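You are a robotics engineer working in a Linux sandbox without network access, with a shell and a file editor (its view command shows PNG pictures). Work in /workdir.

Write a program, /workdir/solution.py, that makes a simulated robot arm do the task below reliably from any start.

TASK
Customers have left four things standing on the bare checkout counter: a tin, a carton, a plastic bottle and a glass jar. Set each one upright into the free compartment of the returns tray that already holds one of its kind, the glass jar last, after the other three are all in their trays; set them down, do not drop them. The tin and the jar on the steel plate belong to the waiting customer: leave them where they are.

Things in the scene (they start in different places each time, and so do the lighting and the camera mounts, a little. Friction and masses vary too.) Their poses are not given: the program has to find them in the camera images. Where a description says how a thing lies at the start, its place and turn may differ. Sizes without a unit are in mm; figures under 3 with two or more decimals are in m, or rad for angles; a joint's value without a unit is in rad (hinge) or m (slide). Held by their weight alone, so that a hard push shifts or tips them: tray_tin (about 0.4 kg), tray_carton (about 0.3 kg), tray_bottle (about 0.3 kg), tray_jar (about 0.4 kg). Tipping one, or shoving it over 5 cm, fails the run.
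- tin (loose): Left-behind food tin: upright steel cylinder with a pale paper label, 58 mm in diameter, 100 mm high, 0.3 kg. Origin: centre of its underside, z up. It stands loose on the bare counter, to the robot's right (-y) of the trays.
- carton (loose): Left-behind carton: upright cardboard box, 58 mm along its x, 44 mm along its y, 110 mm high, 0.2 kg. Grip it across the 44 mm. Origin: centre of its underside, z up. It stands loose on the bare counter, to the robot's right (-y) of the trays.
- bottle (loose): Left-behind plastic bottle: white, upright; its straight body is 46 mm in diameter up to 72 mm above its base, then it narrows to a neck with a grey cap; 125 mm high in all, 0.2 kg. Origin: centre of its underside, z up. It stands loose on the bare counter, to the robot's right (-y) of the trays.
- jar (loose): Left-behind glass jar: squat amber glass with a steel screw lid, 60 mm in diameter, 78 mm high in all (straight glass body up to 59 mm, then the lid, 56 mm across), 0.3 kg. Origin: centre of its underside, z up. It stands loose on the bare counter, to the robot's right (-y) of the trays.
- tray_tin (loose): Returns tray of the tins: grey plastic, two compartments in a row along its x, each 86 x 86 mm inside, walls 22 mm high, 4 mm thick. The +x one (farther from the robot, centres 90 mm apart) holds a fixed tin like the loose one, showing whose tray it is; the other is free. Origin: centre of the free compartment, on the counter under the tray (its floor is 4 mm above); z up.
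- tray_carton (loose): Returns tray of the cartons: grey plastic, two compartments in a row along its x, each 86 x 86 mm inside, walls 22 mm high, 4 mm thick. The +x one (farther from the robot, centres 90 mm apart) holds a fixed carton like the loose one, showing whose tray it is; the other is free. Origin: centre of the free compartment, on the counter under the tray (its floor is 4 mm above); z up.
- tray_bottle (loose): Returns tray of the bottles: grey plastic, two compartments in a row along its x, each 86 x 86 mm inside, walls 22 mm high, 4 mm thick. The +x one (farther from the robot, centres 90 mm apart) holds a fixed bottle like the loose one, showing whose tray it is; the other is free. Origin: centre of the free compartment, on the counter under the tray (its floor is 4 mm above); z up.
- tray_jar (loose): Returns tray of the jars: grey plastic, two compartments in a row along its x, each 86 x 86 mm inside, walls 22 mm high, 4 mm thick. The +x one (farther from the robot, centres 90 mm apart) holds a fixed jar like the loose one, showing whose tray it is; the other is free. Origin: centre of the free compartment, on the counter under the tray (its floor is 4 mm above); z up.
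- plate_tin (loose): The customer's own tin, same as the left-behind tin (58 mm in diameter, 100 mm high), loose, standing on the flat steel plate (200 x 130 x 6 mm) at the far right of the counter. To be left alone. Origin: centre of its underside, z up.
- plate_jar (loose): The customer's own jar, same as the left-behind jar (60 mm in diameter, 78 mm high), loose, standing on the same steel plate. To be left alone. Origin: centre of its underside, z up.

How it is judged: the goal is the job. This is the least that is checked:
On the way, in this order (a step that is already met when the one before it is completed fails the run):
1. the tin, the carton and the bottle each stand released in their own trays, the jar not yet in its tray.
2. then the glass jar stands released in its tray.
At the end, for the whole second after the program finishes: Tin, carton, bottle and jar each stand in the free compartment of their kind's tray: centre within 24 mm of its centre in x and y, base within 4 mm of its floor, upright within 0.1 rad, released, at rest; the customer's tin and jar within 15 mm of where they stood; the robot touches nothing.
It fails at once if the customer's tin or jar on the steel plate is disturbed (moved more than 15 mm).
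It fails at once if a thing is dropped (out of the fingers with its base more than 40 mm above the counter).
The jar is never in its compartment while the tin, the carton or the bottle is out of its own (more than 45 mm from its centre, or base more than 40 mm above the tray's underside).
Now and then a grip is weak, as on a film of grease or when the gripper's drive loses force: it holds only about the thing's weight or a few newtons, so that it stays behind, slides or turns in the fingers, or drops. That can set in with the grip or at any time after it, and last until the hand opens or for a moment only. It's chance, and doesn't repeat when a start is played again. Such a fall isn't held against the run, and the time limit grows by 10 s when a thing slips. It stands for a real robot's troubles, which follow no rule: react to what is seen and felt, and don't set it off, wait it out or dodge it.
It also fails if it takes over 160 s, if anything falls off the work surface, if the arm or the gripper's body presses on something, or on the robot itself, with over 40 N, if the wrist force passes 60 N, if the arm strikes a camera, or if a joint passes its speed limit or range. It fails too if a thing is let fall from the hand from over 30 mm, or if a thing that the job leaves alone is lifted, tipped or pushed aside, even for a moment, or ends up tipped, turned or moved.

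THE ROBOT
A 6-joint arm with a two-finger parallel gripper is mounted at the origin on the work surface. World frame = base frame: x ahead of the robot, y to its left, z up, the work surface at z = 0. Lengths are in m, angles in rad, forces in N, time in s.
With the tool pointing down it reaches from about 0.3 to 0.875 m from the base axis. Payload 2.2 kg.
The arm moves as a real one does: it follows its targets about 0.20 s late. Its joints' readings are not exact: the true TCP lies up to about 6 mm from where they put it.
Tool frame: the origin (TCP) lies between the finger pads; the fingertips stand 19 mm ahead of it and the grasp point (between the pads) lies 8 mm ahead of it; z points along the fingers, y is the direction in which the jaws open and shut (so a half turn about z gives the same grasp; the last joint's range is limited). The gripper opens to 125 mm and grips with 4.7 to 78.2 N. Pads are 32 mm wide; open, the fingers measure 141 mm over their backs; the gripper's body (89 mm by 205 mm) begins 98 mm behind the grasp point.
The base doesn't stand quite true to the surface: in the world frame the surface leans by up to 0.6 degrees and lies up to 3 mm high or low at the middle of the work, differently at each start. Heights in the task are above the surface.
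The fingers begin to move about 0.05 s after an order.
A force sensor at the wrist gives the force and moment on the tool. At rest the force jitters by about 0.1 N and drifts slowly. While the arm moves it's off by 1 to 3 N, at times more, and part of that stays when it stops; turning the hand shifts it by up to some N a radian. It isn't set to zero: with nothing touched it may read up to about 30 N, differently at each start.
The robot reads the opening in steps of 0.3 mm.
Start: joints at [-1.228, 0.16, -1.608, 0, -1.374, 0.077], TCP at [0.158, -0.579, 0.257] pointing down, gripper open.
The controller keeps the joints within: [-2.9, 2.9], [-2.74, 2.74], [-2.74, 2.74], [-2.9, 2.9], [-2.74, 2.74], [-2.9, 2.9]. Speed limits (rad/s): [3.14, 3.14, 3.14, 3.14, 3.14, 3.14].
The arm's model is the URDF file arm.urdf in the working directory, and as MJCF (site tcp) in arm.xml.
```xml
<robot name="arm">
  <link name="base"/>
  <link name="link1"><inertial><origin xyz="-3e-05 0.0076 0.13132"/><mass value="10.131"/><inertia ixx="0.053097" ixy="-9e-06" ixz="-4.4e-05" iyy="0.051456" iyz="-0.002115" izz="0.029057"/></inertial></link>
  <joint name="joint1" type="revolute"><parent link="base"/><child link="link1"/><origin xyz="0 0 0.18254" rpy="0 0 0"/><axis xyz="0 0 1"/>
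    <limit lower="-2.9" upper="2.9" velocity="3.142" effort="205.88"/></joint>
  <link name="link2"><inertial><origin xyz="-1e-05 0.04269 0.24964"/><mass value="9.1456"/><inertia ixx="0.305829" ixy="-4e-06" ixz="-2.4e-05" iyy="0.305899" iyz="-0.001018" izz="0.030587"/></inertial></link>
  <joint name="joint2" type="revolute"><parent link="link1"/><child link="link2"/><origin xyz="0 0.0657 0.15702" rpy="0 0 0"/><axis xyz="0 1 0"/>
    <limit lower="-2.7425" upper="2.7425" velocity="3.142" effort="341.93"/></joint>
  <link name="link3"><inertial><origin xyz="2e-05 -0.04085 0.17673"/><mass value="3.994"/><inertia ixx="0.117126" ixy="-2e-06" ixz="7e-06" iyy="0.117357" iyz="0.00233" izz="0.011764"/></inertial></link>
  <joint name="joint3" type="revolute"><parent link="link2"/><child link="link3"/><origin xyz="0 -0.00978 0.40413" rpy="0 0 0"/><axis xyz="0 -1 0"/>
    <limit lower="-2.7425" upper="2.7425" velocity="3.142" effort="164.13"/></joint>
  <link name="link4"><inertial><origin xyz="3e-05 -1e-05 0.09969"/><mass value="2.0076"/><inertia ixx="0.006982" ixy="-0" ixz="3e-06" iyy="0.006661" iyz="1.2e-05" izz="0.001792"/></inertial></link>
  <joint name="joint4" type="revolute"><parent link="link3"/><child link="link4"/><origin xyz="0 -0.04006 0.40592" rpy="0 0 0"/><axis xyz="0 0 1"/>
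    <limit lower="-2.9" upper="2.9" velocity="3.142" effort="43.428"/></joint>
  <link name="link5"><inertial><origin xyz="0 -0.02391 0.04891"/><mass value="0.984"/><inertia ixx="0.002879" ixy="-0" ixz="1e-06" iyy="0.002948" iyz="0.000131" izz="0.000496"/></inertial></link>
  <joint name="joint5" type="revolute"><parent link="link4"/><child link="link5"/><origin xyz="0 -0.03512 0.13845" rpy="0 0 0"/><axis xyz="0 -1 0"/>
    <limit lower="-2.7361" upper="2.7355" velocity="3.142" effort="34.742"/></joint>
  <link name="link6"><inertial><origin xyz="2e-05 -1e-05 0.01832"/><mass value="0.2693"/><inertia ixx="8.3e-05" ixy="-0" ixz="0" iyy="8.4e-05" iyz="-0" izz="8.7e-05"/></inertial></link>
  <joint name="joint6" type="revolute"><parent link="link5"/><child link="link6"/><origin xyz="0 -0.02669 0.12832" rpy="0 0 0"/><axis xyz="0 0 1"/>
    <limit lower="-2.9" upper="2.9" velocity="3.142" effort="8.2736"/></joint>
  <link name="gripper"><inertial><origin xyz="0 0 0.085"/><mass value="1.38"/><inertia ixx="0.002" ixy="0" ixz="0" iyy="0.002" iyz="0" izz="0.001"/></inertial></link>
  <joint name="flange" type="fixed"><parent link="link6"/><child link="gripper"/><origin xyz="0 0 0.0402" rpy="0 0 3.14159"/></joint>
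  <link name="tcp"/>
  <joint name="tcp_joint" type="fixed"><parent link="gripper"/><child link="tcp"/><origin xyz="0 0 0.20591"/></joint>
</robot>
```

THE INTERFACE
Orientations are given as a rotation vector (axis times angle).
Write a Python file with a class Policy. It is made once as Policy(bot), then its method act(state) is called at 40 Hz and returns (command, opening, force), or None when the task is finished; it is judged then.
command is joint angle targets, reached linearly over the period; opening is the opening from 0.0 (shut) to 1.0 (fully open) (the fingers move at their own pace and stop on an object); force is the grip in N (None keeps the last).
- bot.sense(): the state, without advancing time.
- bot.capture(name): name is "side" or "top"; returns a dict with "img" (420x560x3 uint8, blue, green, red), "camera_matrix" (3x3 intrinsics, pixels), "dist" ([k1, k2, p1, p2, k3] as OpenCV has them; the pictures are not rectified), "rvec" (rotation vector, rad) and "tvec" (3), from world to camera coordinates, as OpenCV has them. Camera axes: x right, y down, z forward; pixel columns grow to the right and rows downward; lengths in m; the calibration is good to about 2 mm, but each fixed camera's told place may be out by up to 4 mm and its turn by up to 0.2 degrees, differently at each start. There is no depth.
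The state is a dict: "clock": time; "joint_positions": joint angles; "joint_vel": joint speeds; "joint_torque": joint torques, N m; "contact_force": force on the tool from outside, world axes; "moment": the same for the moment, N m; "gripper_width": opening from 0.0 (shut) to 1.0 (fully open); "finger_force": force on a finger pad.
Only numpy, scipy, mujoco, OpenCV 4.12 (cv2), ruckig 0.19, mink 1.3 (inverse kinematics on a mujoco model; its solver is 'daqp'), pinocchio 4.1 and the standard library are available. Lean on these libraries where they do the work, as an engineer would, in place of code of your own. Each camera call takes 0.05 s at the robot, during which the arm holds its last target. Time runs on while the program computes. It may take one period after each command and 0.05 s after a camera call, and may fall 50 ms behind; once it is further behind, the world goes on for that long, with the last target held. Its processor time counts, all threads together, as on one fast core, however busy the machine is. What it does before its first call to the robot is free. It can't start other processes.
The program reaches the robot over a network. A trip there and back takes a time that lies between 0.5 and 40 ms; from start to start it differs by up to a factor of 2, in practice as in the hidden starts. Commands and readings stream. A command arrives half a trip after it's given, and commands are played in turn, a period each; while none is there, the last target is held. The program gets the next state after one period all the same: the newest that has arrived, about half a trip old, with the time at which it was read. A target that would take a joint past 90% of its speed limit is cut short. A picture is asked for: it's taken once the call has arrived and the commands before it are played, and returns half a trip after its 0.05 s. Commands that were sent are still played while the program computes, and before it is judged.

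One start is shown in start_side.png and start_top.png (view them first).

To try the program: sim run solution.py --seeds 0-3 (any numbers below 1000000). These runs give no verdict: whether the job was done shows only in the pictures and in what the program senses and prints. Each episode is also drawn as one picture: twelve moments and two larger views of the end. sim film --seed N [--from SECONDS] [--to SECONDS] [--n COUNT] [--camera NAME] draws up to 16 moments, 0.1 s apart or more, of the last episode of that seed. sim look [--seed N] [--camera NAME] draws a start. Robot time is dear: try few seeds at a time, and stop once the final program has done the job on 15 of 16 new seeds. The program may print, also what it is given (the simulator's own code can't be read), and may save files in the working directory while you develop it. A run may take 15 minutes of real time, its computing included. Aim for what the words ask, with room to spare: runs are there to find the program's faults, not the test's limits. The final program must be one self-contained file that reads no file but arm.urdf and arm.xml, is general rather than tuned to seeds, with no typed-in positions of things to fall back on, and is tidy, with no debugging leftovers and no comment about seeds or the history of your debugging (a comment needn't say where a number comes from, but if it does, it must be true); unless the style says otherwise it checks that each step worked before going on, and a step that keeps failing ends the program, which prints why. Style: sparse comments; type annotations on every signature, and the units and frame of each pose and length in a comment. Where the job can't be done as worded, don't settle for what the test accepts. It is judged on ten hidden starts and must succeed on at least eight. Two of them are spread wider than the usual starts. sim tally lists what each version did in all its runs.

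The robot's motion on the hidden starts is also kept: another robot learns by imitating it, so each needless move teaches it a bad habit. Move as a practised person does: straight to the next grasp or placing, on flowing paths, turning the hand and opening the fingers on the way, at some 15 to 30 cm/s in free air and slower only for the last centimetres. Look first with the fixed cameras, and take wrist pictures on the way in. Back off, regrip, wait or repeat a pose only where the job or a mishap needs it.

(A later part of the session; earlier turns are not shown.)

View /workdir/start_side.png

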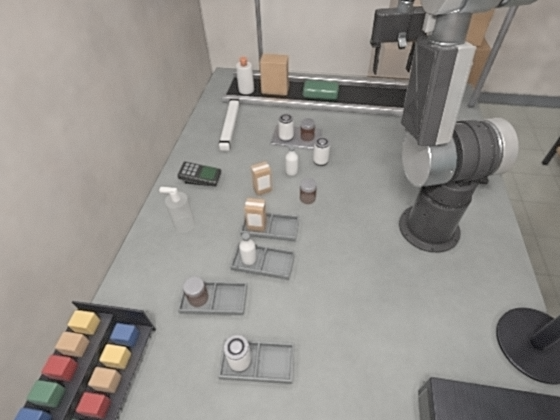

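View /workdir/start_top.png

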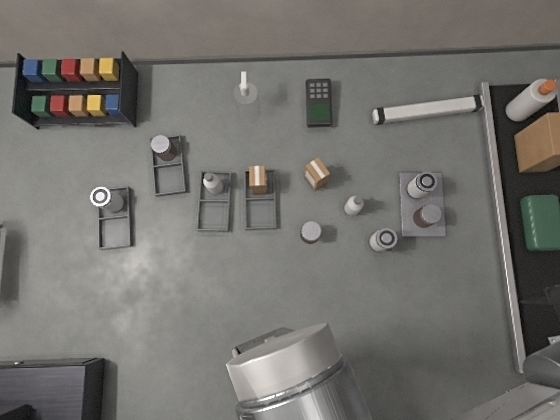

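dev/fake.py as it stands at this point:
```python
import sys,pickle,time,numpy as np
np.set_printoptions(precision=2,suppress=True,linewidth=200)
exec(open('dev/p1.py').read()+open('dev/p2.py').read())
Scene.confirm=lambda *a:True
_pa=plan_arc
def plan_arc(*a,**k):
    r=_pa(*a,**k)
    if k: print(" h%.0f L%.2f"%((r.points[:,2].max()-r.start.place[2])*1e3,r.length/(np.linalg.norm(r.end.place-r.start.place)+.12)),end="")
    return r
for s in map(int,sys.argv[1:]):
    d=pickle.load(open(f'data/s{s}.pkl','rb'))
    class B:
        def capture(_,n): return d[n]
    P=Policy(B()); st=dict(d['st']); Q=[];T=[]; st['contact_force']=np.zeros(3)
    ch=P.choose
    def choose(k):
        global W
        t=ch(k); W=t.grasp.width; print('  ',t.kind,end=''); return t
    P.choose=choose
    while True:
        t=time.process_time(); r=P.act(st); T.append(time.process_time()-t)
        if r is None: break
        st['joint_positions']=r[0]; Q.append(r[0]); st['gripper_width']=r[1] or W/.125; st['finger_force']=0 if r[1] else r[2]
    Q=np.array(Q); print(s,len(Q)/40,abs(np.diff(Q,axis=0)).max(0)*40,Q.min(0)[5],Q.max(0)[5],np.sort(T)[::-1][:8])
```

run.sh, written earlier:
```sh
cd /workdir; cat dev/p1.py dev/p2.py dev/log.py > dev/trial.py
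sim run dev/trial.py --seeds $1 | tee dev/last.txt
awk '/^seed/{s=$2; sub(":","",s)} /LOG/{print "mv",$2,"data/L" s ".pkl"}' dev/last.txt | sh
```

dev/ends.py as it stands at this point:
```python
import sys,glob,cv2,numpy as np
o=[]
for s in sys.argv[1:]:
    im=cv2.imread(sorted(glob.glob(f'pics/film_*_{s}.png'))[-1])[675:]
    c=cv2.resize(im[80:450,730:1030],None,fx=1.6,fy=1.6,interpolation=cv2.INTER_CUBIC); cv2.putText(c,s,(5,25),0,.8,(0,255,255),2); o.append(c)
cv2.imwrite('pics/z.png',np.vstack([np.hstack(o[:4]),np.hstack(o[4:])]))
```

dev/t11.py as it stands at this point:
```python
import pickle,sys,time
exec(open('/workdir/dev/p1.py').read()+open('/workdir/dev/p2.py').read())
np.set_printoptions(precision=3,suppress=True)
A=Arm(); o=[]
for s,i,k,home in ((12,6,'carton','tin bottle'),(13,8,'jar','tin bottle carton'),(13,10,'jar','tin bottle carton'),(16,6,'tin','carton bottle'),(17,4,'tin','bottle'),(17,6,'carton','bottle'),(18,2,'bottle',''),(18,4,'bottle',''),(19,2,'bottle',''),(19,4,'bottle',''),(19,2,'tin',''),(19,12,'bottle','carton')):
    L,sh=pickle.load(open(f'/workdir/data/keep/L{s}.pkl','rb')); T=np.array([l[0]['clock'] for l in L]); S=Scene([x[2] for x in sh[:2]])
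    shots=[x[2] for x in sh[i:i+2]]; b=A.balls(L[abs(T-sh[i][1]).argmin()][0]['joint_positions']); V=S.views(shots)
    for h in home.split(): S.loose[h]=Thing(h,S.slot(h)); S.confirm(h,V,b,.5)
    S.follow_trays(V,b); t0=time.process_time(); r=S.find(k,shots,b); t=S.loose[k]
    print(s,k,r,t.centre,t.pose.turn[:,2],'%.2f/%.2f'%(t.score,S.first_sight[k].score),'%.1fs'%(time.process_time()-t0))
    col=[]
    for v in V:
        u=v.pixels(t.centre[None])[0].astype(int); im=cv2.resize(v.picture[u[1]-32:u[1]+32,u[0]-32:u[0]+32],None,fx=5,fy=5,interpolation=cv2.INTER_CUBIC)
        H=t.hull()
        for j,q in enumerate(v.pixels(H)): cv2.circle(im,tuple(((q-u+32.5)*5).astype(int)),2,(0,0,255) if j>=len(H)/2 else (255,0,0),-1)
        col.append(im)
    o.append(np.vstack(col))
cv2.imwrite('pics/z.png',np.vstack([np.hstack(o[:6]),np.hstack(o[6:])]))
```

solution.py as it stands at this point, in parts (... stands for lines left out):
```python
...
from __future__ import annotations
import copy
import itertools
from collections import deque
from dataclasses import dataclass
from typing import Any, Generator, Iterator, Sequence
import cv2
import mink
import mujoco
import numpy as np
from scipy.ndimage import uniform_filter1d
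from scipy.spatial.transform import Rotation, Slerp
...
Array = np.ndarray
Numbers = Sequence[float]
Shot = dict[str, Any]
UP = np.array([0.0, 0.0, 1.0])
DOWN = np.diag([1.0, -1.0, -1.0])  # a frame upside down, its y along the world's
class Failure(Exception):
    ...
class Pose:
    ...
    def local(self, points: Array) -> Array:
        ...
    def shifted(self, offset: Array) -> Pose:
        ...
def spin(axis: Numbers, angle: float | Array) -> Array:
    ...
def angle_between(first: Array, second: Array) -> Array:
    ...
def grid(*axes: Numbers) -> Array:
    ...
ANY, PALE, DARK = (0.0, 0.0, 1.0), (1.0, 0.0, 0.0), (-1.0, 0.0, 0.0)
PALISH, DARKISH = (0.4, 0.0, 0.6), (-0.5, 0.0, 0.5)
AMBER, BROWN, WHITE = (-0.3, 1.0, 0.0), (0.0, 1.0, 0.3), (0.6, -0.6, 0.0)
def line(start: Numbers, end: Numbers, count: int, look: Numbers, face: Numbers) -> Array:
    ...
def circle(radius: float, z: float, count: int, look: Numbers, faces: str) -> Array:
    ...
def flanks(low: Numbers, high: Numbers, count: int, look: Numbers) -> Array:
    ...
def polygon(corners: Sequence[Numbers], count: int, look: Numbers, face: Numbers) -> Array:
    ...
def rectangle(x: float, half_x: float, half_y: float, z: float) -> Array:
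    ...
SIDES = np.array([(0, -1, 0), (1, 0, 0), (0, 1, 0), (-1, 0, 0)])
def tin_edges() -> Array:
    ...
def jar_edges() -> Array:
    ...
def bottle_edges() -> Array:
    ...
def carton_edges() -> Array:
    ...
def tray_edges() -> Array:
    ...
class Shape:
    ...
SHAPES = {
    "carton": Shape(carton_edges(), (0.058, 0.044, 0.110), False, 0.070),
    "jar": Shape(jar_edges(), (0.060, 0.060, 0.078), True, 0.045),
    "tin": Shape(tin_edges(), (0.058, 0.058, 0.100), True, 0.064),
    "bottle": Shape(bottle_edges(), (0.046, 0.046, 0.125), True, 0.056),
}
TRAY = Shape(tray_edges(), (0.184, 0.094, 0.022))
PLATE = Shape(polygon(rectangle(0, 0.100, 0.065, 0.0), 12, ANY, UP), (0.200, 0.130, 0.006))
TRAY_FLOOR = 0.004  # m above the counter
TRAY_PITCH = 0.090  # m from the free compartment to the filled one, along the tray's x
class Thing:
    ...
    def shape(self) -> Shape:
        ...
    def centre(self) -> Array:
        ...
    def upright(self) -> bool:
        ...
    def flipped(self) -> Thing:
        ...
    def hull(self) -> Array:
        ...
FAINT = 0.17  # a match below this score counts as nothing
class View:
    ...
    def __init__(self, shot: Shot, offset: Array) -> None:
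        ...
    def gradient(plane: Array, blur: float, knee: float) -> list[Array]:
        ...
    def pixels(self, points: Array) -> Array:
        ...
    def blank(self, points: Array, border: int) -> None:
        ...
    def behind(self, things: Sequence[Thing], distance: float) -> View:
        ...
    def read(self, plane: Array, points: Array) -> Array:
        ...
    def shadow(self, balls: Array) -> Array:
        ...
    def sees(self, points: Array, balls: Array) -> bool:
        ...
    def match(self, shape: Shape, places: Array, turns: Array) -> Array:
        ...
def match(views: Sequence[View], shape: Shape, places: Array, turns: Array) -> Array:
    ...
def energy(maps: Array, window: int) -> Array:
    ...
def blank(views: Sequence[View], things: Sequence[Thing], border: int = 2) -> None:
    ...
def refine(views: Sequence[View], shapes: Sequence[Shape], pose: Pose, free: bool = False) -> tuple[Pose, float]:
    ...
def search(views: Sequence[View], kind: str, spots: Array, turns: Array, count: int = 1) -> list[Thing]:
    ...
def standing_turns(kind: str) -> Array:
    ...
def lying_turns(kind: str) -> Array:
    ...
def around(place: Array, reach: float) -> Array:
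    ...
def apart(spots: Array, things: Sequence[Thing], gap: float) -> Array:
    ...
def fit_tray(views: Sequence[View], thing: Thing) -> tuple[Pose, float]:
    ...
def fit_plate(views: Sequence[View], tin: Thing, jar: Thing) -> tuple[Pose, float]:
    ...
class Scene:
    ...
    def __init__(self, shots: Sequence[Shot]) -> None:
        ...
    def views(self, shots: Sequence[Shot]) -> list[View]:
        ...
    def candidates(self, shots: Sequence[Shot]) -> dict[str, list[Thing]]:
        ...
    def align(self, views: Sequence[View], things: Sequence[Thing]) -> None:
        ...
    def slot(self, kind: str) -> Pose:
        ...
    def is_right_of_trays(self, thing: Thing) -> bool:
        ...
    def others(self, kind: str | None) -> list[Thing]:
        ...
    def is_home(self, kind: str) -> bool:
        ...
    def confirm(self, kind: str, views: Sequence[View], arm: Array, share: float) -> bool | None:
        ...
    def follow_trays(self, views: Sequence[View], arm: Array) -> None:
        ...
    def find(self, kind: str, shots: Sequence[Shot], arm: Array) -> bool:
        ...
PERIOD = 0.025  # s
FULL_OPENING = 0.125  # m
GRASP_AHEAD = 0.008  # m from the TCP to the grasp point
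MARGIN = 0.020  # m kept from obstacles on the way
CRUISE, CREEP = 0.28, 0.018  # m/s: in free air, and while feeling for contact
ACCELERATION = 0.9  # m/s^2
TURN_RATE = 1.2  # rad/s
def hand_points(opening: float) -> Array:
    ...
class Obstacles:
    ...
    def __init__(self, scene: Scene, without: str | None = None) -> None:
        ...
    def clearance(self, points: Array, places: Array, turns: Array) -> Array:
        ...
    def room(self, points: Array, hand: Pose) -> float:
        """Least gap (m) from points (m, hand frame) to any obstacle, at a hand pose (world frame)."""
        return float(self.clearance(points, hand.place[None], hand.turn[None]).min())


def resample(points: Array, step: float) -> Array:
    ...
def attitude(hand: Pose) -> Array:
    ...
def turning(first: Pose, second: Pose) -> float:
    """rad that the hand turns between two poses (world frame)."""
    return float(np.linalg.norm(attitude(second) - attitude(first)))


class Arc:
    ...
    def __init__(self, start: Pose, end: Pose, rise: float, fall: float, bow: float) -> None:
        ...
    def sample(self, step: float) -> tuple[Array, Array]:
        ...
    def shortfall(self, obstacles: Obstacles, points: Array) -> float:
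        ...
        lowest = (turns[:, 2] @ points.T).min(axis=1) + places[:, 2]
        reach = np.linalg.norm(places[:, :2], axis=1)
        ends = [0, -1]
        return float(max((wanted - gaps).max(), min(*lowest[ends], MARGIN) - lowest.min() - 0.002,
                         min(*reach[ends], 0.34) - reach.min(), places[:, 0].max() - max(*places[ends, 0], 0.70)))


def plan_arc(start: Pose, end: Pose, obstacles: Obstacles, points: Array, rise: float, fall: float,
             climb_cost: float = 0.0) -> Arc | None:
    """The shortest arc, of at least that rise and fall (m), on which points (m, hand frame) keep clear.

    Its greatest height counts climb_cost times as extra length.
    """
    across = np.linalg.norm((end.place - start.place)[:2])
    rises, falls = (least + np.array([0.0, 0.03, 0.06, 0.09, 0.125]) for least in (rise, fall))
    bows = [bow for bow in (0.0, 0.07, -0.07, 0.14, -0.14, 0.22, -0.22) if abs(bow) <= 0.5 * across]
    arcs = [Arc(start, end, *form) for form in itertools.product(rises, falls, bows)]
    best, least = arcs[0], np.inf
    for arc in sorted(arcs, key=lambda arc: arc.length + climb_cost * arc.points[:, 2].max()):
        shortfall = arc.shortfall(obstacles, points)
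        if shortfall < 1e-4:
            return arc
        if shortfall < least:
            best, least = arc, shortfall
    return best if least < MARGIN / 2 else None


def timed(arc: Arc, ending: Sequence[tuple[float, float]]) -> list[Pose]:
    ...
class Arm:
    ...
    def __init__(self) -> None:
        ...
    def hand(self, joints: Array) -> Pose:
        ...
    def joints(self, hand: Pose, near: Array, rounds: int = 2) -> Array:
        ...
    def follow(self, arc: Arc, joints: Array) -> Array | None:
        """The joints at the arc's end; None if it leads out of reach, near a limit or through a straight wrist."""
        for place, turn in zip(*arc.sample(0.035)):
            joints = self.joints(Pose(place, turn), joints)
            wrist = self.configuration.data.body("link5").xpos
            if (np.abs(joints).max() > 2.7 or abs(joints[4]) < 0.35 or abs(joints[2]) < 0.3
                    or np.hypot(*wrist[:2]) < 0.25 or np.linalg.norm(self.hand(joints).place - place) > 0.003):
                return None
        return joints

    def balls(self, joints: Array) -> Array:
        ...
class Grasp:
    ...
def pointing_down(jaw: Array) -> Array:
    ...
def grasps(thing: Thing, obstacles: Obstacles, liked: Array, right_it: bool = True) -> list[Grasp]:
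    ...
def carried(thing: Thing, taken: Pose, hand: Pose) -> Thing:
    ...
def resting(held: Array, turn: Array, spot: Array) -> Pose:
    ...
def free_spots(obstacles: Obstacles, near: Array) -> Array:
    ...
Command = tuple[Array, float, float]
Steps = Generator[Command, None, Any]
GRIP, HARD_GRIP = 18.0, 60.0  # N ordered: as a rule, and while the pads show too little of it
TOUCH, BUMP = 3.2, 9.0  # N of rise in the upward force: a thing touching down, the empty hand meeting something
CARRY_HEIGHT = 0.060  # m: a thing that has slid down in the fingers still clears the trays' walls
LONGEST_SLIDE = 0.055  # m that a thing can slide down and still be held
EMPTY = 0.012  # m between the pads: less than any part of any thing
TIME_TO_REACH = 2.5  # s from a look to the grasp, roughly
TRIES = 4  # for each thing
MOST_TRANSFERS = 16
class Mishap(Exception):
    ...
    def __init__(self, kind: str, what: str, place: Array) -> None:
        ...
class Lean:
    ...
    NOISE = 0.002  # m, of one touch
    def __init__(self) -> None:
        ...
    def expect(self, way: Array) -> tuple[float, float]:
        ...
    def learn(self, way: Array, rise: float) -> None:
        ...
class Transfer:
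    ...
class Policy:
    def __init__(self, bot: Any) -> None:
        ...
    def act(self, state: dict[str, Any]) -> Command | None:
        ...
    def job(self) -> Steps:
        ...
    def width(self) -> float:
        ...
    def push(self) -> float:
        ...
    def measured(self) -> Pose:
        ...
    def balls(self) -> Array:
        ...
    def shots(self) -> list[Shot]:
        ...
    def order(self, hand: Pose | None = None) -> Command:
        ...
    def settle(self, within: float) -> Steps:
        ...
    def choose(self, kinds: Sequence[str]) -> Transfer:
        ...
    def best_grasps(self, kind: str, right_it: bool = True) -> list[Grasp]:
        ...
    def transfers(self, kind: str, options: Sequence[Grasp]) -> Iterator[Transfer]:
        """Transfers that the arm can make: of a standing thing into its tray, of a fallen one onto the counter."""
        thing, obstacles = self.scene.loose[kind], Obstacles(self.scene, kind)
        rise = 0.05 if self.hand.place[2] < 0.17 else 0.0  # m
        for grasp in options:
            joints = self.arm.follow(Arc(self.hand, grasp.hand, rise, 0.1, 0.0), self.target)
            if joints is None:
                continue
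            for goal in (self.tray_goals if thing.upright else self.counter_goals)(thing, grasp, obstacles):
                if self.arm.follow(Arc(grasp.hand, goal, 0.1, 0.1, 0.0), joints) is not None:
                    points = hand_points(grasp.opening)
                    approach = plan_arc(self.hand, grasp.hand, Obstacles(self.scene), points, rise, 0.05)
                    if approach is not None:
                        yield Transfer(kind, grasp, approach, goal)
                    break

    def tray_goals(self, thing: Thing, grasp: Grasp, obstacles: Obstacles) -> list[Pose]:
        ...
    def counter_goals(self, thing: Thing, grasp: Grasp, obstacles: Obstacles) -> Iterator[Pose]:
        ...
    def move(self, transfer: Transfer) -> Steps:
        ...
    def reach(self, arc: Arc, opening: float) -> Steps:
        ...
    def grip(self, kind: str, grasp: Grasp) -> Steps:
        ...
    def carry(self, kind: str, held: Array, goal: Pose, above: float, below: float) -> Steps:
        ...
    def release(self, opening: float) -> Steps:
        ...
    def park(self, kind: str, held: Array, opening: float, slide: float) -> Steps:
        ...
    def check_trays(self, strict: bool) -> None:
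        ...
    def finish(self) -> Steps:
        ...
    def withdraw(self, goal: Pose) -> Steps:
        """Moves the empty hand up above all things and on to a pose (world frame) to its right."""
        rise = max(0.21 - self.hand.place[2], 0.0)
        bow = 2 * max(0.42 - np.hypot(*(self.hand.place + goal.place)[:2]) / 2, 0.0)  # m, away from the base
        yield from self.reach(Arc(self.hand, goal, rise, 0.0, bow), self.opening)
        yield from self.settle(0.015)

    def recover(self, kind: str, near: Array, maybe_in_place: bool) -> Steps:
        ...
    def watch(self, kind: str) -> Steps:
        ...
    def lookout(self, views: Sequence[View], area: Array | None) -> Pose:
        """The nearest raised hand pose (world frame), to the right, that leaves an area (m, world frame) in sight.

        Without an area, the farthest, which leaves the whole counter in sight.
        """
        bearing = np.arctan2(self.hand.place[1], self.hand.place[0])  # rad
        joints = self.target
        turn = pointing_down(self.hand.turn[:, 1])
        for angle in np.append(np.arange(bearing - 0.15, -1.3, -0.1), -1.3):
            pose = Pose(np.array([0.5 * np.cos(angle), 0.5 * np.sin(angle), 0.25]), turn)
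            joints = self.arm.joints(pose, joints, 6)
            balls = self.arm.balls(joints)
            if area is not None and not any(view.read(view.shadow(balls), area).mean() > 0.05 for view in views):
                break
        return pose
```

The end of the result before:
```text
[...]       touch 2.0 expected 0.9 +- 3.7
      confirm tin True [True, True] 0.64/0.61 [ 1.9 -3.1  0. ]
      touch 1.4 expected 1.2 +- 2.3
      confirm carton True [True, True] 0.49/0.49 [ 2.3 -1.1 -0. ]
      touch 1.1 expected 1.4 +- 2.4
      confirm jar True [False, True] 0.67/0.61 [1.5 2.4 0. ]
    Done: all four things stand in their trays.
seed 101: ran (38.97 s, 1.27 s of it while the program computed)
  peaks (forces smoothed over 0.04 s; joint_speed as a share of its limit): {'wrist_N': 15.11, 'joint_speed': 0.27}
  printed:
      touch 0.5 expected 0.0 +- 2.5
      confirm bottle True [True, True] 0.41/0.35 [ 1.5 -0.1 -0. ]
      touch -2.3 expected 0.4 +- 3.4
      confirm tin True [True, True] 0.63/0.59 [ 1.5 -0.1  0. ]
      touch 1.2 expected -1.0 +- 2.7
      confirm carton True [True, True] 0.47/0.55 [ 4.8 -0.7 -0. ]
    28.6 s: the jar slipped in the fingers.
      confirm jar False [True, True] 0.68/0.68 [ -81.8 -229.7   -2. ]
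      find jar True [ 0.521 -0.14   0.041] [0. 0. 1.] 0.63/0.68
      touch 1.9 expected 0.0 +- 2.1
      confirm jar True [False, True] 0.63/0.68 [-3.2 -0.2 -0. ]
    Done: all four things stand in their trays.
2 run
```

```bash
cd /workdir; sim run solution.py --seeds 108-115 | grep -v drawn; python dev/ends.py $(seq 108 115)
```

View /workdir/pics/z.png

```text
seed 108: ran (33.39 s, 0.7 s of it while the program computed)
  peaks (forces smoothed over 0.04 s; joint_speed as a share of its limit): {'wrist_N': 10.1, 'joint_speed': 0.25}
  printed:
    Done: all four things stand in their trays.
seed 109: ran (33.72 s, 0.67 s of it while the program computed)
  peaks (forces smoothed over 0.04 s; joint_speed as a share of its limit): {'wrist_N': 9.86, 'joint_speed': 0.24}
  printed:
    Done: all four things stand in their trays.
seed 110: ran (33.43 s, 0.78 s of it while the program computed)
  peaks (forces smoothed over 0.04 s; joint_speed as a share of its limit): {'wrist_N': 15.36, 'joint_speed': 0.23}
  printed:
    Done: all four things stand in their trays.
seed 111: ran (33.75 s, 0.85 s of it while the program computed)
  peaks (forces smoothed over 0.04 s; joint_speed as a share of its limit): {'wrist_N': 14.56, 'joint_speed': 0.28}
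  printed:
    Done: all four things stand in their trays.
seed 112: ran (31.87 s, 0.83 s of it while the program computed)
  peaks (forces smoothed over 0.04 s; joint_speed as a share of its limit): {'wrist_N': 12.58, 'joint_speed': 0.23}
  printed:
    Done: all four things stand in their trays.
seed 113: ran (31.39 s, 0.75 s of it while the program computed)
  peaks (forces smoothed over 0.04 s; joint_speed as a share of its limit): {'wrist_N': 11.13, 'joint_speed': 0.24}
  printed:
    Done: all four things stand in their trays.
seed 114: ran (31.67 s, 0.92 s of it while the program computed)
  peaks (forces smoothed over 0.04 s; joint_speed as a share of its limit): {'wrist_N': 10.46, 'joint_speed': 0.22}
  printed:
    Done: all four things stand in their trays.
seed 115: ran (32.72 s, 0.84 s of it while the program computed)
  peaks (forces smoothed over 0.04 s; joint_speed as a share of its limit): {'wrist_N': 15.02, 'joint_speed': 0.24}
  printed:
    Done: all four things stand in their trays.
8 run
```

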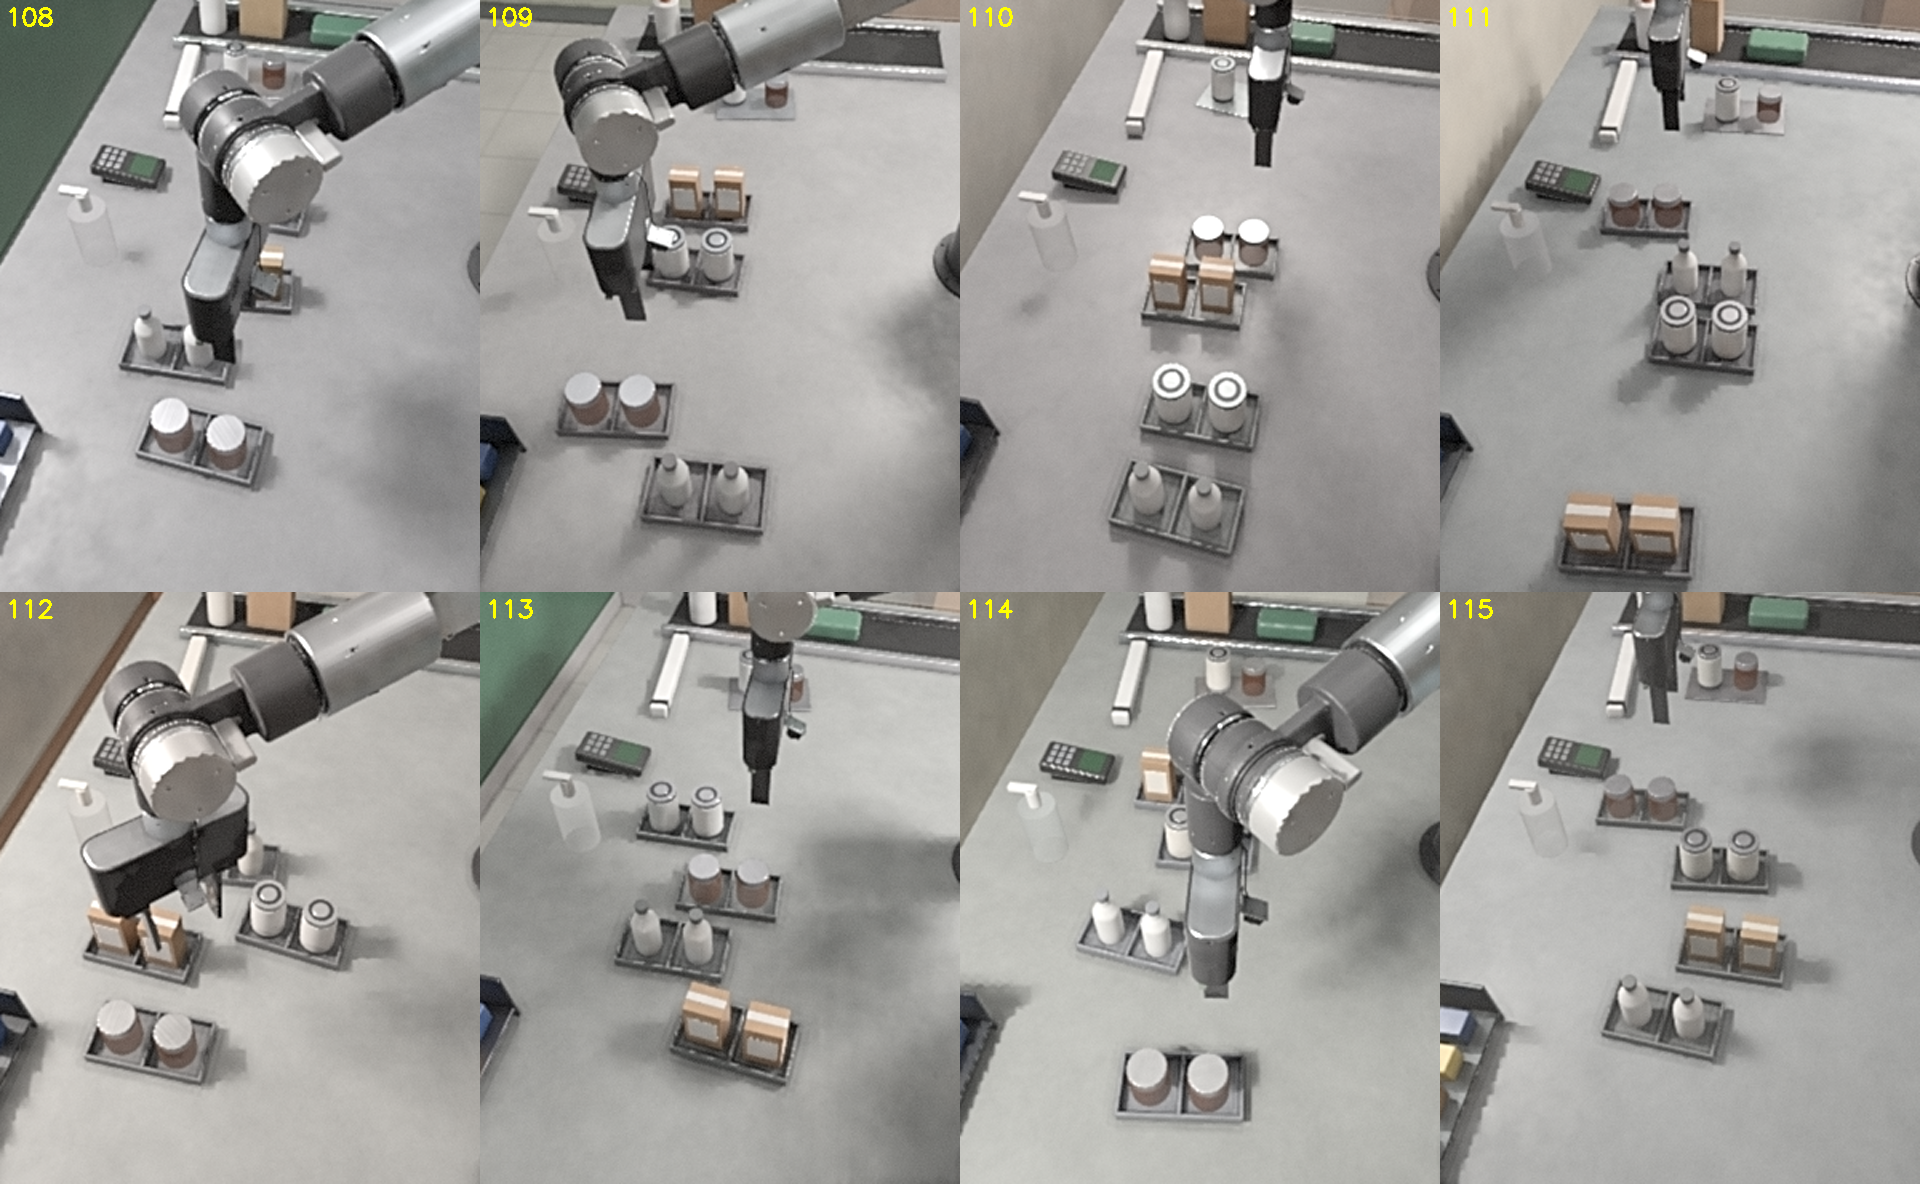

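```bash
cd /workdir; python - <<'E'
import glob,cv2,numpy as np
o=[]
for s in range(100,116):
    im=cv2.imread(sorted(glob.glob(f'pics/film_*_{s}.png'))[-1])[675:]
    c=im[110:310,50:540].copy(); cv2.putText(c,str(s),(5,20),0,.7,(0,255,255),2); o.append(c)
cv2.imwrite('pics/z.png',np.vstack([np.hstack(o[i:i+4]) for i in range(0,16,4)]))
E
cat > dev/t14.py <<'E'
import pickle,sys,ast
sys.path.insert(0,'/workdir'); sys.dont_write_bytecode=True
from solution import *
np.set_printoptions(precision=2,suppress=True)
for s,i,k,home in ((12,6,'carton','tin bottle'),(13,10,'jar','tin bottle carton'),(16,6,'tin','carton bottle'),(18,2,'bottle',''),(19,2,'bottle','')):
    L,sh=pickle.load(open(f'data/keep/L{s}.pkl','rb')); T=np.array([l[0]['clock'] for l in L]); P=Policy(None); P.scene=S=Scene([x[2] for x in sh[:2]])
    P.target=L[abs(T-sh[i][1]).argmin()][0]['joint_positions']; P.hand=P.arm.hand(P.target); b=P.arm.balls(P.target); shots=[x[2] for x in sh[i:i+2]]
    for h in home.split(): S.loose[h]=Thing(h,S.slot(h)); S.confirm(h,S.views(shots),b,.5)
    print(s,k,'found',S.find(k,shots,b),end=': ')
    try:
        for _ in range(4):
            if S.is_home(k): break
            t=P.choose([k]); th=S.loose[k]; held=t.grasp.hand.local(th.hull()); v=0
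            for h in timed(t.approach,((0,.04),(.05,CRUISE))): q=P.target; P.order(h); v=max(v,abs(P.target-q).max()*40)
            P.state=dict(gripper_width=t.grasp.width/.125,finger_force=18,joint_positions=P.target); P.lifts.append(0); q=P.target
            for c in P.carry(k,held,t.goal,.012,.02): P.state['joint_positions']=c[0]; v=max(v,abs(c[0]-q).max()*40); q=c[0]
            S.loose[k]=carried(th,t.grasp.hand,t.goal); print('-> up %.1f vmax %.1f'%(S.loose[k].pose.turn[2,2],v),end=' ')
            P.hand=P.lookout(S.views(shots),around(S.loose[k].centre,.09)); P.target=P.arm.joints(P.hand,P.target,12)
        print('home',S.is_home(k))
    except Failure as e: print('FAIL',e)
src=open('solution.py').read(); tree=ast.parse(src)
for n in ast.walk(tree):
    if isinstance(n,ast.FunctionDef) and (n.returns is None or any(a.annotation is None and a.arg!='self' for a in n.args.args)): print('unannotated',n.name)
import re
names=[n.name for n in ast.walk(tree) if isinstance(n,(ast.FunctionDef,ast.ClassDef))]+[a.name.split('.')[0] for n in tree.body if isinstance(n,(ast.Import,ast.ImportFrom)) for a in n.names]+re.findall(r'^([A-Z_]+) =',src,re.M)
print('used once:',[n for n in set(names) if len(re.findall(r'\b'+n+r'\b',src))<2])
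E
OMP_NUM_THREADS=1 python dev/t14.py; sim tally solution.py
```

View /workdir/pics/z.png

```text
12 carton found True: -> up 1.0 vmax 1.4 -> up 1.0 vmax 1.5 home True
13 jar found True: -> up 0.0 vmax 1.1 -> up 1.0 vmax 1.4 -> up 1.0 vmax 1.9 home True
16 tin found True: -> up 1.0 vmax 2.0 FAIL there is no clear way to take the tin
18 bottle found True: -> up 1.0 vmax 1.9 FAIL there is no clear way to take the bottle
19 bottle found True: -> up -0.4 vmax 0.9 -> up 1.0 vmax 1.4 -> up 1.0 vmax 1.7 home True
used once: ['act', 'Policy', 'annotations', 'numpy']
version 1, dev/grab.py: 16 runs, on seeds 0-15; peak wrist force 1 N, highest fall 0 mm, largest shift of a thing to be left alone 0 mm
version 2, dev/trial.py: 4 runs, on seeds 0-3; peak wrist force 15 N, highest fall 0 mm, largest shift of a thing to be left alone 0 mm
version 3, dev/trial.py: 8 runs, on seeds 4-11; peak wrist force 28 N, highest fall 0 mm, largest shift of a thing to be left alone 0 mm
version 4, dev/trial.py: 2 runs, on seeds 12-13; peak wrist force 10 N, highest fall 48 mm, largest shift of a thing to be left alone 0 mm
version 5, dev/trial.py: 4 runs, on seeds 16-19; peak wrist force 39 N, highest fall 667 mm, largest shift of a thing to be left alone 0 mm
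version 6, dev/trial.py: 4 runs, on seeds 20-23; peak wrist force 60 N, highest fall 590 mm, largest shift of a thing to be left alone 0 mm
version 7, dev/trial.py: 3 runs, on seeds 20-22; peak wrist force 36 N, highest fall 52 mm, largest shift of a thing to be left alone 0 mm
version 8, solution.py as it stands: 16 runs, on seeds 100-115; peak wrist force 16 N, highest fall 0 mm, largest shift of a thing to be left alone 0 mm
version 9, dev/trial.py: 2 runs, on seeds 100-101; peak wrist force 15 N, highest fall 1 mm, largest shift of a thing to be left alone 0 mm
```

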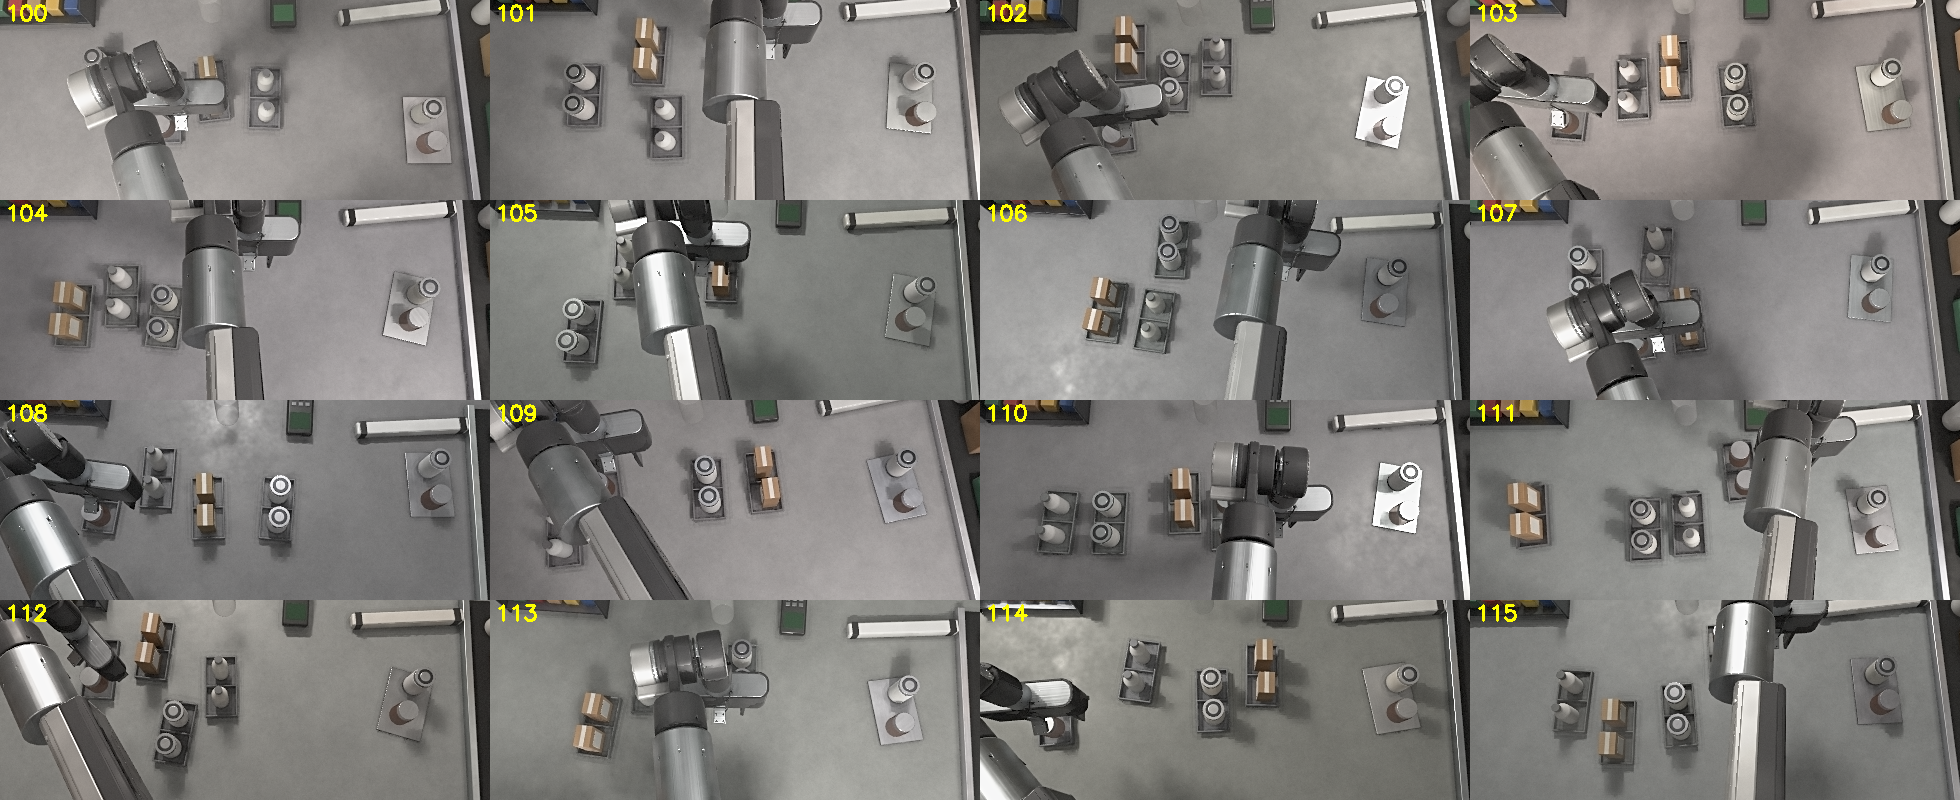

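```bash
cd /workdir; sed "s/except Failure as e: print('FAIL',e)/except Failure as e: print('FAIL',e,P.target,attitude(P.hand),S.loose[k].centre,len(P.best_grasps(k)))/" dev/t14.py > dev/t15.py; OMP_NUM_THREADS=1 python dev/t15.py | grep FAIL
```

```text
16 tin found True: -> up 1.0 vmax 2.0 FAIL there is no clear way to take the tin [ 78.11  -8.45  -1.86  -0.   -16.01  72.34] [ 0.    0.    0.   -0.51] [0.38 0.21 0.05] 24
18 bottle found True: -> up 1.0 vmax 1.9 FAIL there is no clear way to take the bottle [ 16.04  22.94  29.51   6.23  15.52 -21.45] [ 0.    0.    0.   -0.24] [0.31 0.24 0.06] 24
```

```bash
cd /workdir; python - <<'E'
s=open('dev/t14.py').read()
a="P.hand=P.lookout(S.views(shots),around(S.loose[k].centre,.09)); P.target=P.arm.joints(P.hand,P.target,12)"
assert a in s
s=s.replace(a,"""P.opening=t.grasp.opening; P.state['gripper_width']=P.opening/.125; area=around(np.append(P.hand.place[:2],.05),.09); VV=S.views(shots); m=0
            for c in P.withdraw(P.lookout(VV,None if FAR else area)): P.state['joint_positions']=c[0]; m=max(m,abs(c[0]).max())
            print('[q %.2f hid %.2f]'%(m,max(w.read(w.shadow(P.balls),area).mean() for w in VV)),end=' ')""").replace("np.set_print","FAR=int(sys.argv[1])\nnp.set_print")
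open('dev/t14.py','w').write(s)
E
for f in 0 1; do OMP_NUM_THREADS=1 python dev/t14.py $f > dev/o$f.txt & done; wait; cat dev/o0.txt dev/o1.txt
```

```text
12 carton found True: -> up 1.0 vmax 1.4 [q 2.64 hid 0.01] -> up 1.0 vmax 1.5 [q 2.23 hid 0.03] home True
13 jar found True: -> up 0.0 vmax 1.1 [q 2.37 hid 0.05] -> up 1.0 vmax 1.4 [q 2.59 hid 0.00] -> up 1.0 vmax 1.9 [q 1.86 hid 0.00] home True
16 tin found True: -> up 1.0 vmax 2.0 [q 2.68 hid 0.00] -> up 1.0 vmax 0.7 [q 1.91 hid 0.00] home True
18 bottle found True: -> up 1.0 vmax 1.9 [q 2.73 hid 0.65] -> up 1.0 vmax 0.7 [q 1.86 hid 0.00] home True
19 bottle found True: -> up -0.4 vmax 0.9 [q 2.28 hid 0.00] -> up 1.0 vmax 1.4 [q 2.47 hid 0.05] -> up 1.0 vmax 1.7 [q 1.86 hid 0.00] home True
used once: ['annotations', 'Policy', 'act', 'numpy']
12 carton found True: -> up 1.0 vmax 1.4 [q 2.78 hid 0.00] FAIL there is no clear way to take the carton
13 jar found True: -> up 0.0 vmax 1.1 [q 3.04 hid 0.00] FAIL there is no clear way to take the jar
16 tin found True: -> up 1.0 vmax 2.0 [q 2.68 hid 0.00] -> up 1.0 vmax 0.8 [q 2.02 hid 0.00] home True
18 bottle found True: -> up 1.0 vmax 1.9 [q 2.82 hid 0.00] FAIL there is no clear way to take the bottle
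19 bottle found True: -> up -0.4 vmax 0.9 [q 2.28 hid 0.00] -> up 1.0 vmax 1.4 [q 2.80 hid 0.00] FAIL there is no clear way to take the bottle
used once: ['numpy', 'annotations', 'Policy', 'act']
```

```bash
cd /workdir; python - <<'E'
s=open('dev/p2.py').read()
def rep(a,b):
    global s
    assert a in s,a
    s=s.replace(a,b)
rep('''        joints = self.target
        turn = pointing_down(self.hand.turn[:, 1])
''','''        yaw = np.clip(attitude(self.hand)[3], -1.0, 1.0)  # rad; keeps the last joint in range at any bearing
''')
rep('''0.25]), turn)
            joints = self.arm.joints(pose, joints, 6)
            balls = self.arm.balls(joints)
''','''0.25]), spin(UP, yaw) @ DOWN)
            guess = np.array([angle, 0.0, -1.8, 0.0, -1.3, angle - yaw])  # rad: elbow up, tool down
            balls = self.arm.balls(self.arm.joints(pose, guess, 4))
''')
open('dev/p2.py','w').write(s)
E
cat dev/p1.py dev/p2.py > solution.py; awk 'length>120{print FNR}' solution.py
for f in 0 1; do OMP_NUM_THREADS=1 python dev/t14.py $f > dev/o$f.txt & done; wait; cat dev/o0.txt dev/o1.txt
if ! grep -q FAIL dev/o0.txt dev/o1.txt; then echo '{"verb":0,"kinds":["tin","carton","bottle","jar"],"n":1,"frac":[0.4,0.9],"ticks":[7]}' > dev/cfg.json; bash dev/run.sh 30-33 | grep -v -e LOG -e ticks; fi
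```

```text
12 carton found True: -> up 1.0 vmax 1.4 [q 2.64 hid 0.01] -> up 1.0 vmax 1.5 [q 2.23 hid 0.03] home True
13 jar found True: -> up 0.0 vmax 1.1 [q 2.37 hid 0.05] -> up 1.0 vmax 1.4 [q 2.59 hid 0.00] -> up 1.0 vmax 1.7 [q 1.86 hid 0.00] home True
16 tin found True: -> up 1.0 vmax 2.0 [q 2.68 hid 0.00] -> up 1.0 vmax 0.7 [q 1.91 hid 0.00] home True
18 bottle found True: -> up 1.0 vmax 1.9 [q 2.73 hid 0.00] -> up 1.0 vmax 0.8 [q 1.86 hid 0.00] home True
19 bottle found True: -> up -0.4 vmax 0.9 [q 2.28 hid 0.00] -> up 1.0 vmax 1.4 [q 2.47 hid 0.05] -> up 1.0 vmax 1.8 [q 1.86 hid 0.00] home True
used once: ['annotations', 'Policy', 'numpy', 'act']
12 carton found True: -> up 1.0 vmax 1.4 [q 2.64 hid 0.00] -> up 1.0 vmax 1.7 [q 2.23 hid 0.00] home True
13 jar found True: -> up 0.0 vmax 1.1 [q 2.37 hid 0.00] -> up 1.0 vmax 1.6 [q 2.59 hid 0.00] FAIL there is no clear way to take the jar
16 tin found True: -> up 1.0 vmax 2.0 [q 2.68 hid 0.00] -> up 1.0 vmax 0.8 [q 2.02 hid 0.00] home True
18 bottle found True: -> up 1.0 vmax 1.9 [q 2.82 hid 0.00] FAIL there is no clear way to take the bottle
19 bottle found True: -> up -0.4 vmax 0.9 [q 2.28 hid 0.00] -> up 1.0 vmax 1.4 [q 2.47 hid 0.00] -> up 1.0 vmax 1.3 [q 2.08 hid 0.00] home True
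used once: ['numpy', 'Policy', 'act', 'annotations']
```

```bash
cd /workdir; python - <<'E'
s=open('dev/p2.py').read()
def rep(a,b):
    global s
    assert a in s,a
    s=s.replace(a,b)
rep('''def plan_arc(''','''def plain_arc(start: Pose, end: Pose, rise: float, fall: float) -> Arc:
    """An arc between hand poses (world frame) that heeds no obstacle but the base; rise and fall in m."""
    radius = min(np.hypot(*start.place[:2]), np.hypot(*end.place[:2]), 0.42)  # m from the base, at the least
    bow = 2 * max(radius - np.hypot(*(start.place + end.place)[:2]) / 2, 0.0)
    return Arc(start, end, rise, fall, -bow * np.sign(np.cross(start.place, end.place)[2]))


def plan_arc(''')
rep('''        bow = 2 * max(0.42 - np.hypot(*(self.hand.place + goal.place)[:2]) / 2, 0.0)  # m, away from the base
        yield from self.reach(Arc(self.hand, goal, rise, 0.0, bow), self.opening)
''','''        yield from self.reach(plain_arc(self.hand, goal, rise, 0.0), self.opening)
''')
rep("(world frame) to its right.","(world frame).")
rep("Arc(self.hand, grasp.hand, rise, 0.1, 0.0)","plain_arc(self.hand, grasp.hand, rise, 0.1)")
rep("Arc(grasp.hand, goal, 0.1, 0.1, 0.0)","plain_arc(grasp.hand, goal, 0.1, 0.1)")
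rep("(0.0, 0.07, -0.07, 0.14, -0.14, 0.22, -0.22)","(0.0, 0.07, -0.07, 0.14, -0.14, 0.22, -0.22, 0.32, -0.32)")
rep("                    if approach is not None:\n","                    if approach is not None and self.arm.follow(approach, self.target) is not None:\n")
rep("or np.hypot(*wrist[:2]) < 0.25 or","or np.hypot(*wrist[:2]) < 0.28 or")
open('dev/p2.py','w').write(s)
E
cat dev/p1.py dev/p2.py > solution.py; awk 'length>120{print FNR}' solution.py
sed -i "s/m=max(m,abs(c\[0\]).max())/m=np.maximum(m,abs(c[0]))/; s/'\[q %.2f hid %.2f\]'%(m,/'[q%d %.2f hid %.2f]'%(m.argmax()+1,m.max(),/" dev/t14.py
for f in 0 1; do OMP_NUM_THREADS=1 python dev/t14.py $f > dev/o$f.txt & done; OMP_NUM_THREADS=1 python dev/fake.py $(seq 0 11) > dev/o2.txt &  OMP_NUM_THREADS=1 python dev/fake.py $(seq 12 23) > dev/o3.txt; wait; cat dev/o0.txt dev/o1.txt; cat dev/o2.txt dev/o3.txt | grep -c Done;  cat dev/o2.txt dev/o3.txt | sed 's/Done.*//' | cut -c1-90 | paste - - | cut -c1-130
```

```text
12 carton found True: -> up 1.0 vmax 1.4 [q6 2.64 hid 0.01] -> up 1.0 vmax 1.5 [q3 2.23 hid 0.03] home True
13 jar found True: -> up 0.0 vmax 1.1 [q3 2.37 hid 0.05] -> up 1.0 vmax 1.4 [q6 2.59 hid 0.00] -> up 1.0 vmax 1.7 [q3 1.86 hid 0.00] home True
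16 tin found True: -> up 1.0 vmax 2.0 [q6 2.68 hid 0.00] -> up 1.0 vmax 0.7 [q3 1.91 hid 0.00] home True
18 bottle found True: -> up 1.0 vmax 1.9 [q6 2.73 hid 0.00] -> up 1.0 vmax 0.8 [q3 1.86 hid 0.00] home True
19 bottle found True: -> up -0.4 vmax 0.9 [q3 2.28 hid 0.00] -> up 1.0 vmax 1.4 [q6 2.47 hid 0.05] -> up 1.0 vmax 1.8 [q3 1.86 hid 0.00] home True
used once: ['numpy', 'act', 'Policy', 'annotations']
12 carton found True: -> up 1.0 vmax 1.4 [q6 2.64 hid 0.00] -> up 1.0 vmax 1.7 [q3 2.23 hid 0.00] home True
13 jar found True: -> up 0.0 vmax 1.1 [q3 2.37 hid 0.00] -> up 1.0 vmax 1.6 [q6 2.59 hid 0.00] -> up 1.0 vmax 1.3 [q3 2.10 hid 0.00] home True
16 tin found True: -> up 1.0 vmax 2.0 [q3 2.68 hid 0.00] -> up 1.0 vmax 0.8 [q3 2.02 hid 0.00] home True
18 bottle found True: -> up 1.0 vmax 1.9 [q3 2.85 hid 0.00] -> up 1.0 vmax 0.8 [q3 2.09 hid 0.00] home True
19 bottle found True: -> up -0.4 vmax 0.9 [q3 2.28 hid 0.00] -> up 1.0 vmax 1.4 [q6 2.47 hid 0.00] -> up 1.0 vmax 1.3 [q3 2.08 hid 0.00] home True
used once: ['annotations', 'act', 'Policy', 'numpy']
24
   carton h117 L1.17   tin h68 L1.04   bottle h122 L1.10   jar h67 L1.07	0 32.625 [0.78 0.67 0.7  0.   0.57 0.78] -0.4001558264908
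   carton h66 L1.00   tin h66 L0.96   bottle h68 L0.98   jar h151 L1.22	1 30.55 [0.64 0.5  0.44 0.01 0.56 0.99] -0.562442661730578
   bottle h68 L0.99   tin h117 L1.13   carton h152 L1.13   jar h65 L0.96	2 31.075 [0.56 0.48 0.57 0.01 0.55 1.32] -0.8597983218195
   carton h116 L1.12   tin h67 L0.97   bottle h157 L1.14   jar h66 L0.96	3 33.325 [0.75 0.66 0.74 0.   0.58 0.93] -0.5660033170247
   tin h117 L1.30   carton h69 L1.07   bottle h123 L1.09   jar h138 L1.25	4 34.425 [0.82 0.66 0.76 0.01 0.58 0.75] -0.490118183930
   bottle h66 L0.96   carton h68 L1.11   tin h71 L1.01   jar h158 L1.24	5 33.45 [0.71 0.68 0.79 0.01 0.56 1.23] -1.143244431326852
   tin h68 L1.04   carton h120 L1.12   bottle h71 L1.01   jar h66 L0.96	6 33.525 [0.76 0.63 0.66 0.   0.58 0.76] -0.66678702310491
   bottle h65 L0.97   tin h68 L0.97   carton h68 L0.99   jar h159 L1.19	7 30.7 [0.81 0.69 0.72 0.   0.62 0.58] -0.3609908897905296
   carton h66 L1.01   tin h67 L0.99   bottle h153 L1.12   jar h66 L0.96	8 31.6 [0.73 0.58 0.59 0.01 0.6  0.73] -0.5583481151355824
   carton h147 L1.29   bottle h121 L1.06   tin h66 L1.00   jar h145 L1.15	9 31.95 [0.68 0.59 0.66 0.01 0.62 0.92] -0.5946764771013
   bottle h65 L0.96   tin h67 L0.97   carton h158 L1.21   jar h156 L1.10	10 33.8 [0.74 0.52 0.55 0.01 0.6  0.74] -0.73883762534949
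   carton h65 L0.96   tin h68 L0.99   bottle h67 L0.97   jar h71 L1.00	11 30.95 [0.66 0.61 0.71 0.01 0.6  0.66] -0.474688680817538
   bottle h69 L0.99   tin h122 L1.10   carton h117 L1.22   jar h119 L1.33	12 31.5 [0.67 0.68 0.66 0.   0.62 1.  ] -0.4944284936472
   bottle h68 L1.03   tin h66 L0.96   carton h68 L0.99   jar h71 L1.09	13 34.575 [0.76 0.65 0.77 0.01 0.6  0.85] -0.62259139015233
   bottle h147 L1.40   carton h158 L1.24   tin h67 L1.06   jar h156 L1.18	14 32.3 [0.81 0.68 0.78 0.   0.63 0.81] -0.5998457732200
   tin h147 L1.35   carton h65 L0.96   bottle h69 L1.03   jar h160 L1.17	15 31.425 [0.73 0.61 0.6  0.01 0.59 0.88] -0.550863105089
   carton h68 L0.99   bottle h66 L1.00   tin h70 L0.99   jar h66 L1.13	16 33.025 [0.73 0.67 0.71 0.   0.53 0.73] -0.66174597975936
   bottle h65 L1.05   tin h69 L0.99   carton h69 L1.02   jar h67 L0.97	17 33.45 [0.7  0.67 0.75 0.   0.57 0.84] -0.944481358742769
   bottle h67 L1.07   tin h65 L0.96   carton h121 L1.07   jar h66 L1.03	18 30.175 [0.8  0.66 0.75 0.01 0.58 0.6 ] -0.2176459892527
   bottle h69 L0.98   carton h68 L0.99   tin h67 L0.97   jar h66 L1.00	19 32.4 [0.66 0.58 0.69 0.   0.59 1.19] -0.5233274481583647
   bottle h67 L0.97   tin h159 L1.19   carton h67 L0.99   jar h65 L0.96	20 30.6 [0.72 0.57 0.54 0.   0.58 0.72] -0.572138664337542
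   carton h118 L1.15   bottle h67 L0.97   tin h181 L1.14   jar h67 L0.97	21 35.125 [0.63 0.63 0.68 0.   0.61 0.63] -0.466016092092
   tin h66 L0.96   carton h117 L1.23   bottle h154 L1.17   jar h68 L1.10	22 30.025 [0.8  0.66 0.79 0.   0.6  0.8 ] -0.456466697398
   bottle h65 L0.97   tin h67 L1.05   carton h71 L0.99   jar h67 L0.99	23 31.725 [0.71 0.66 0.74 0.   0.59 0.69] -0.26586735783886
```

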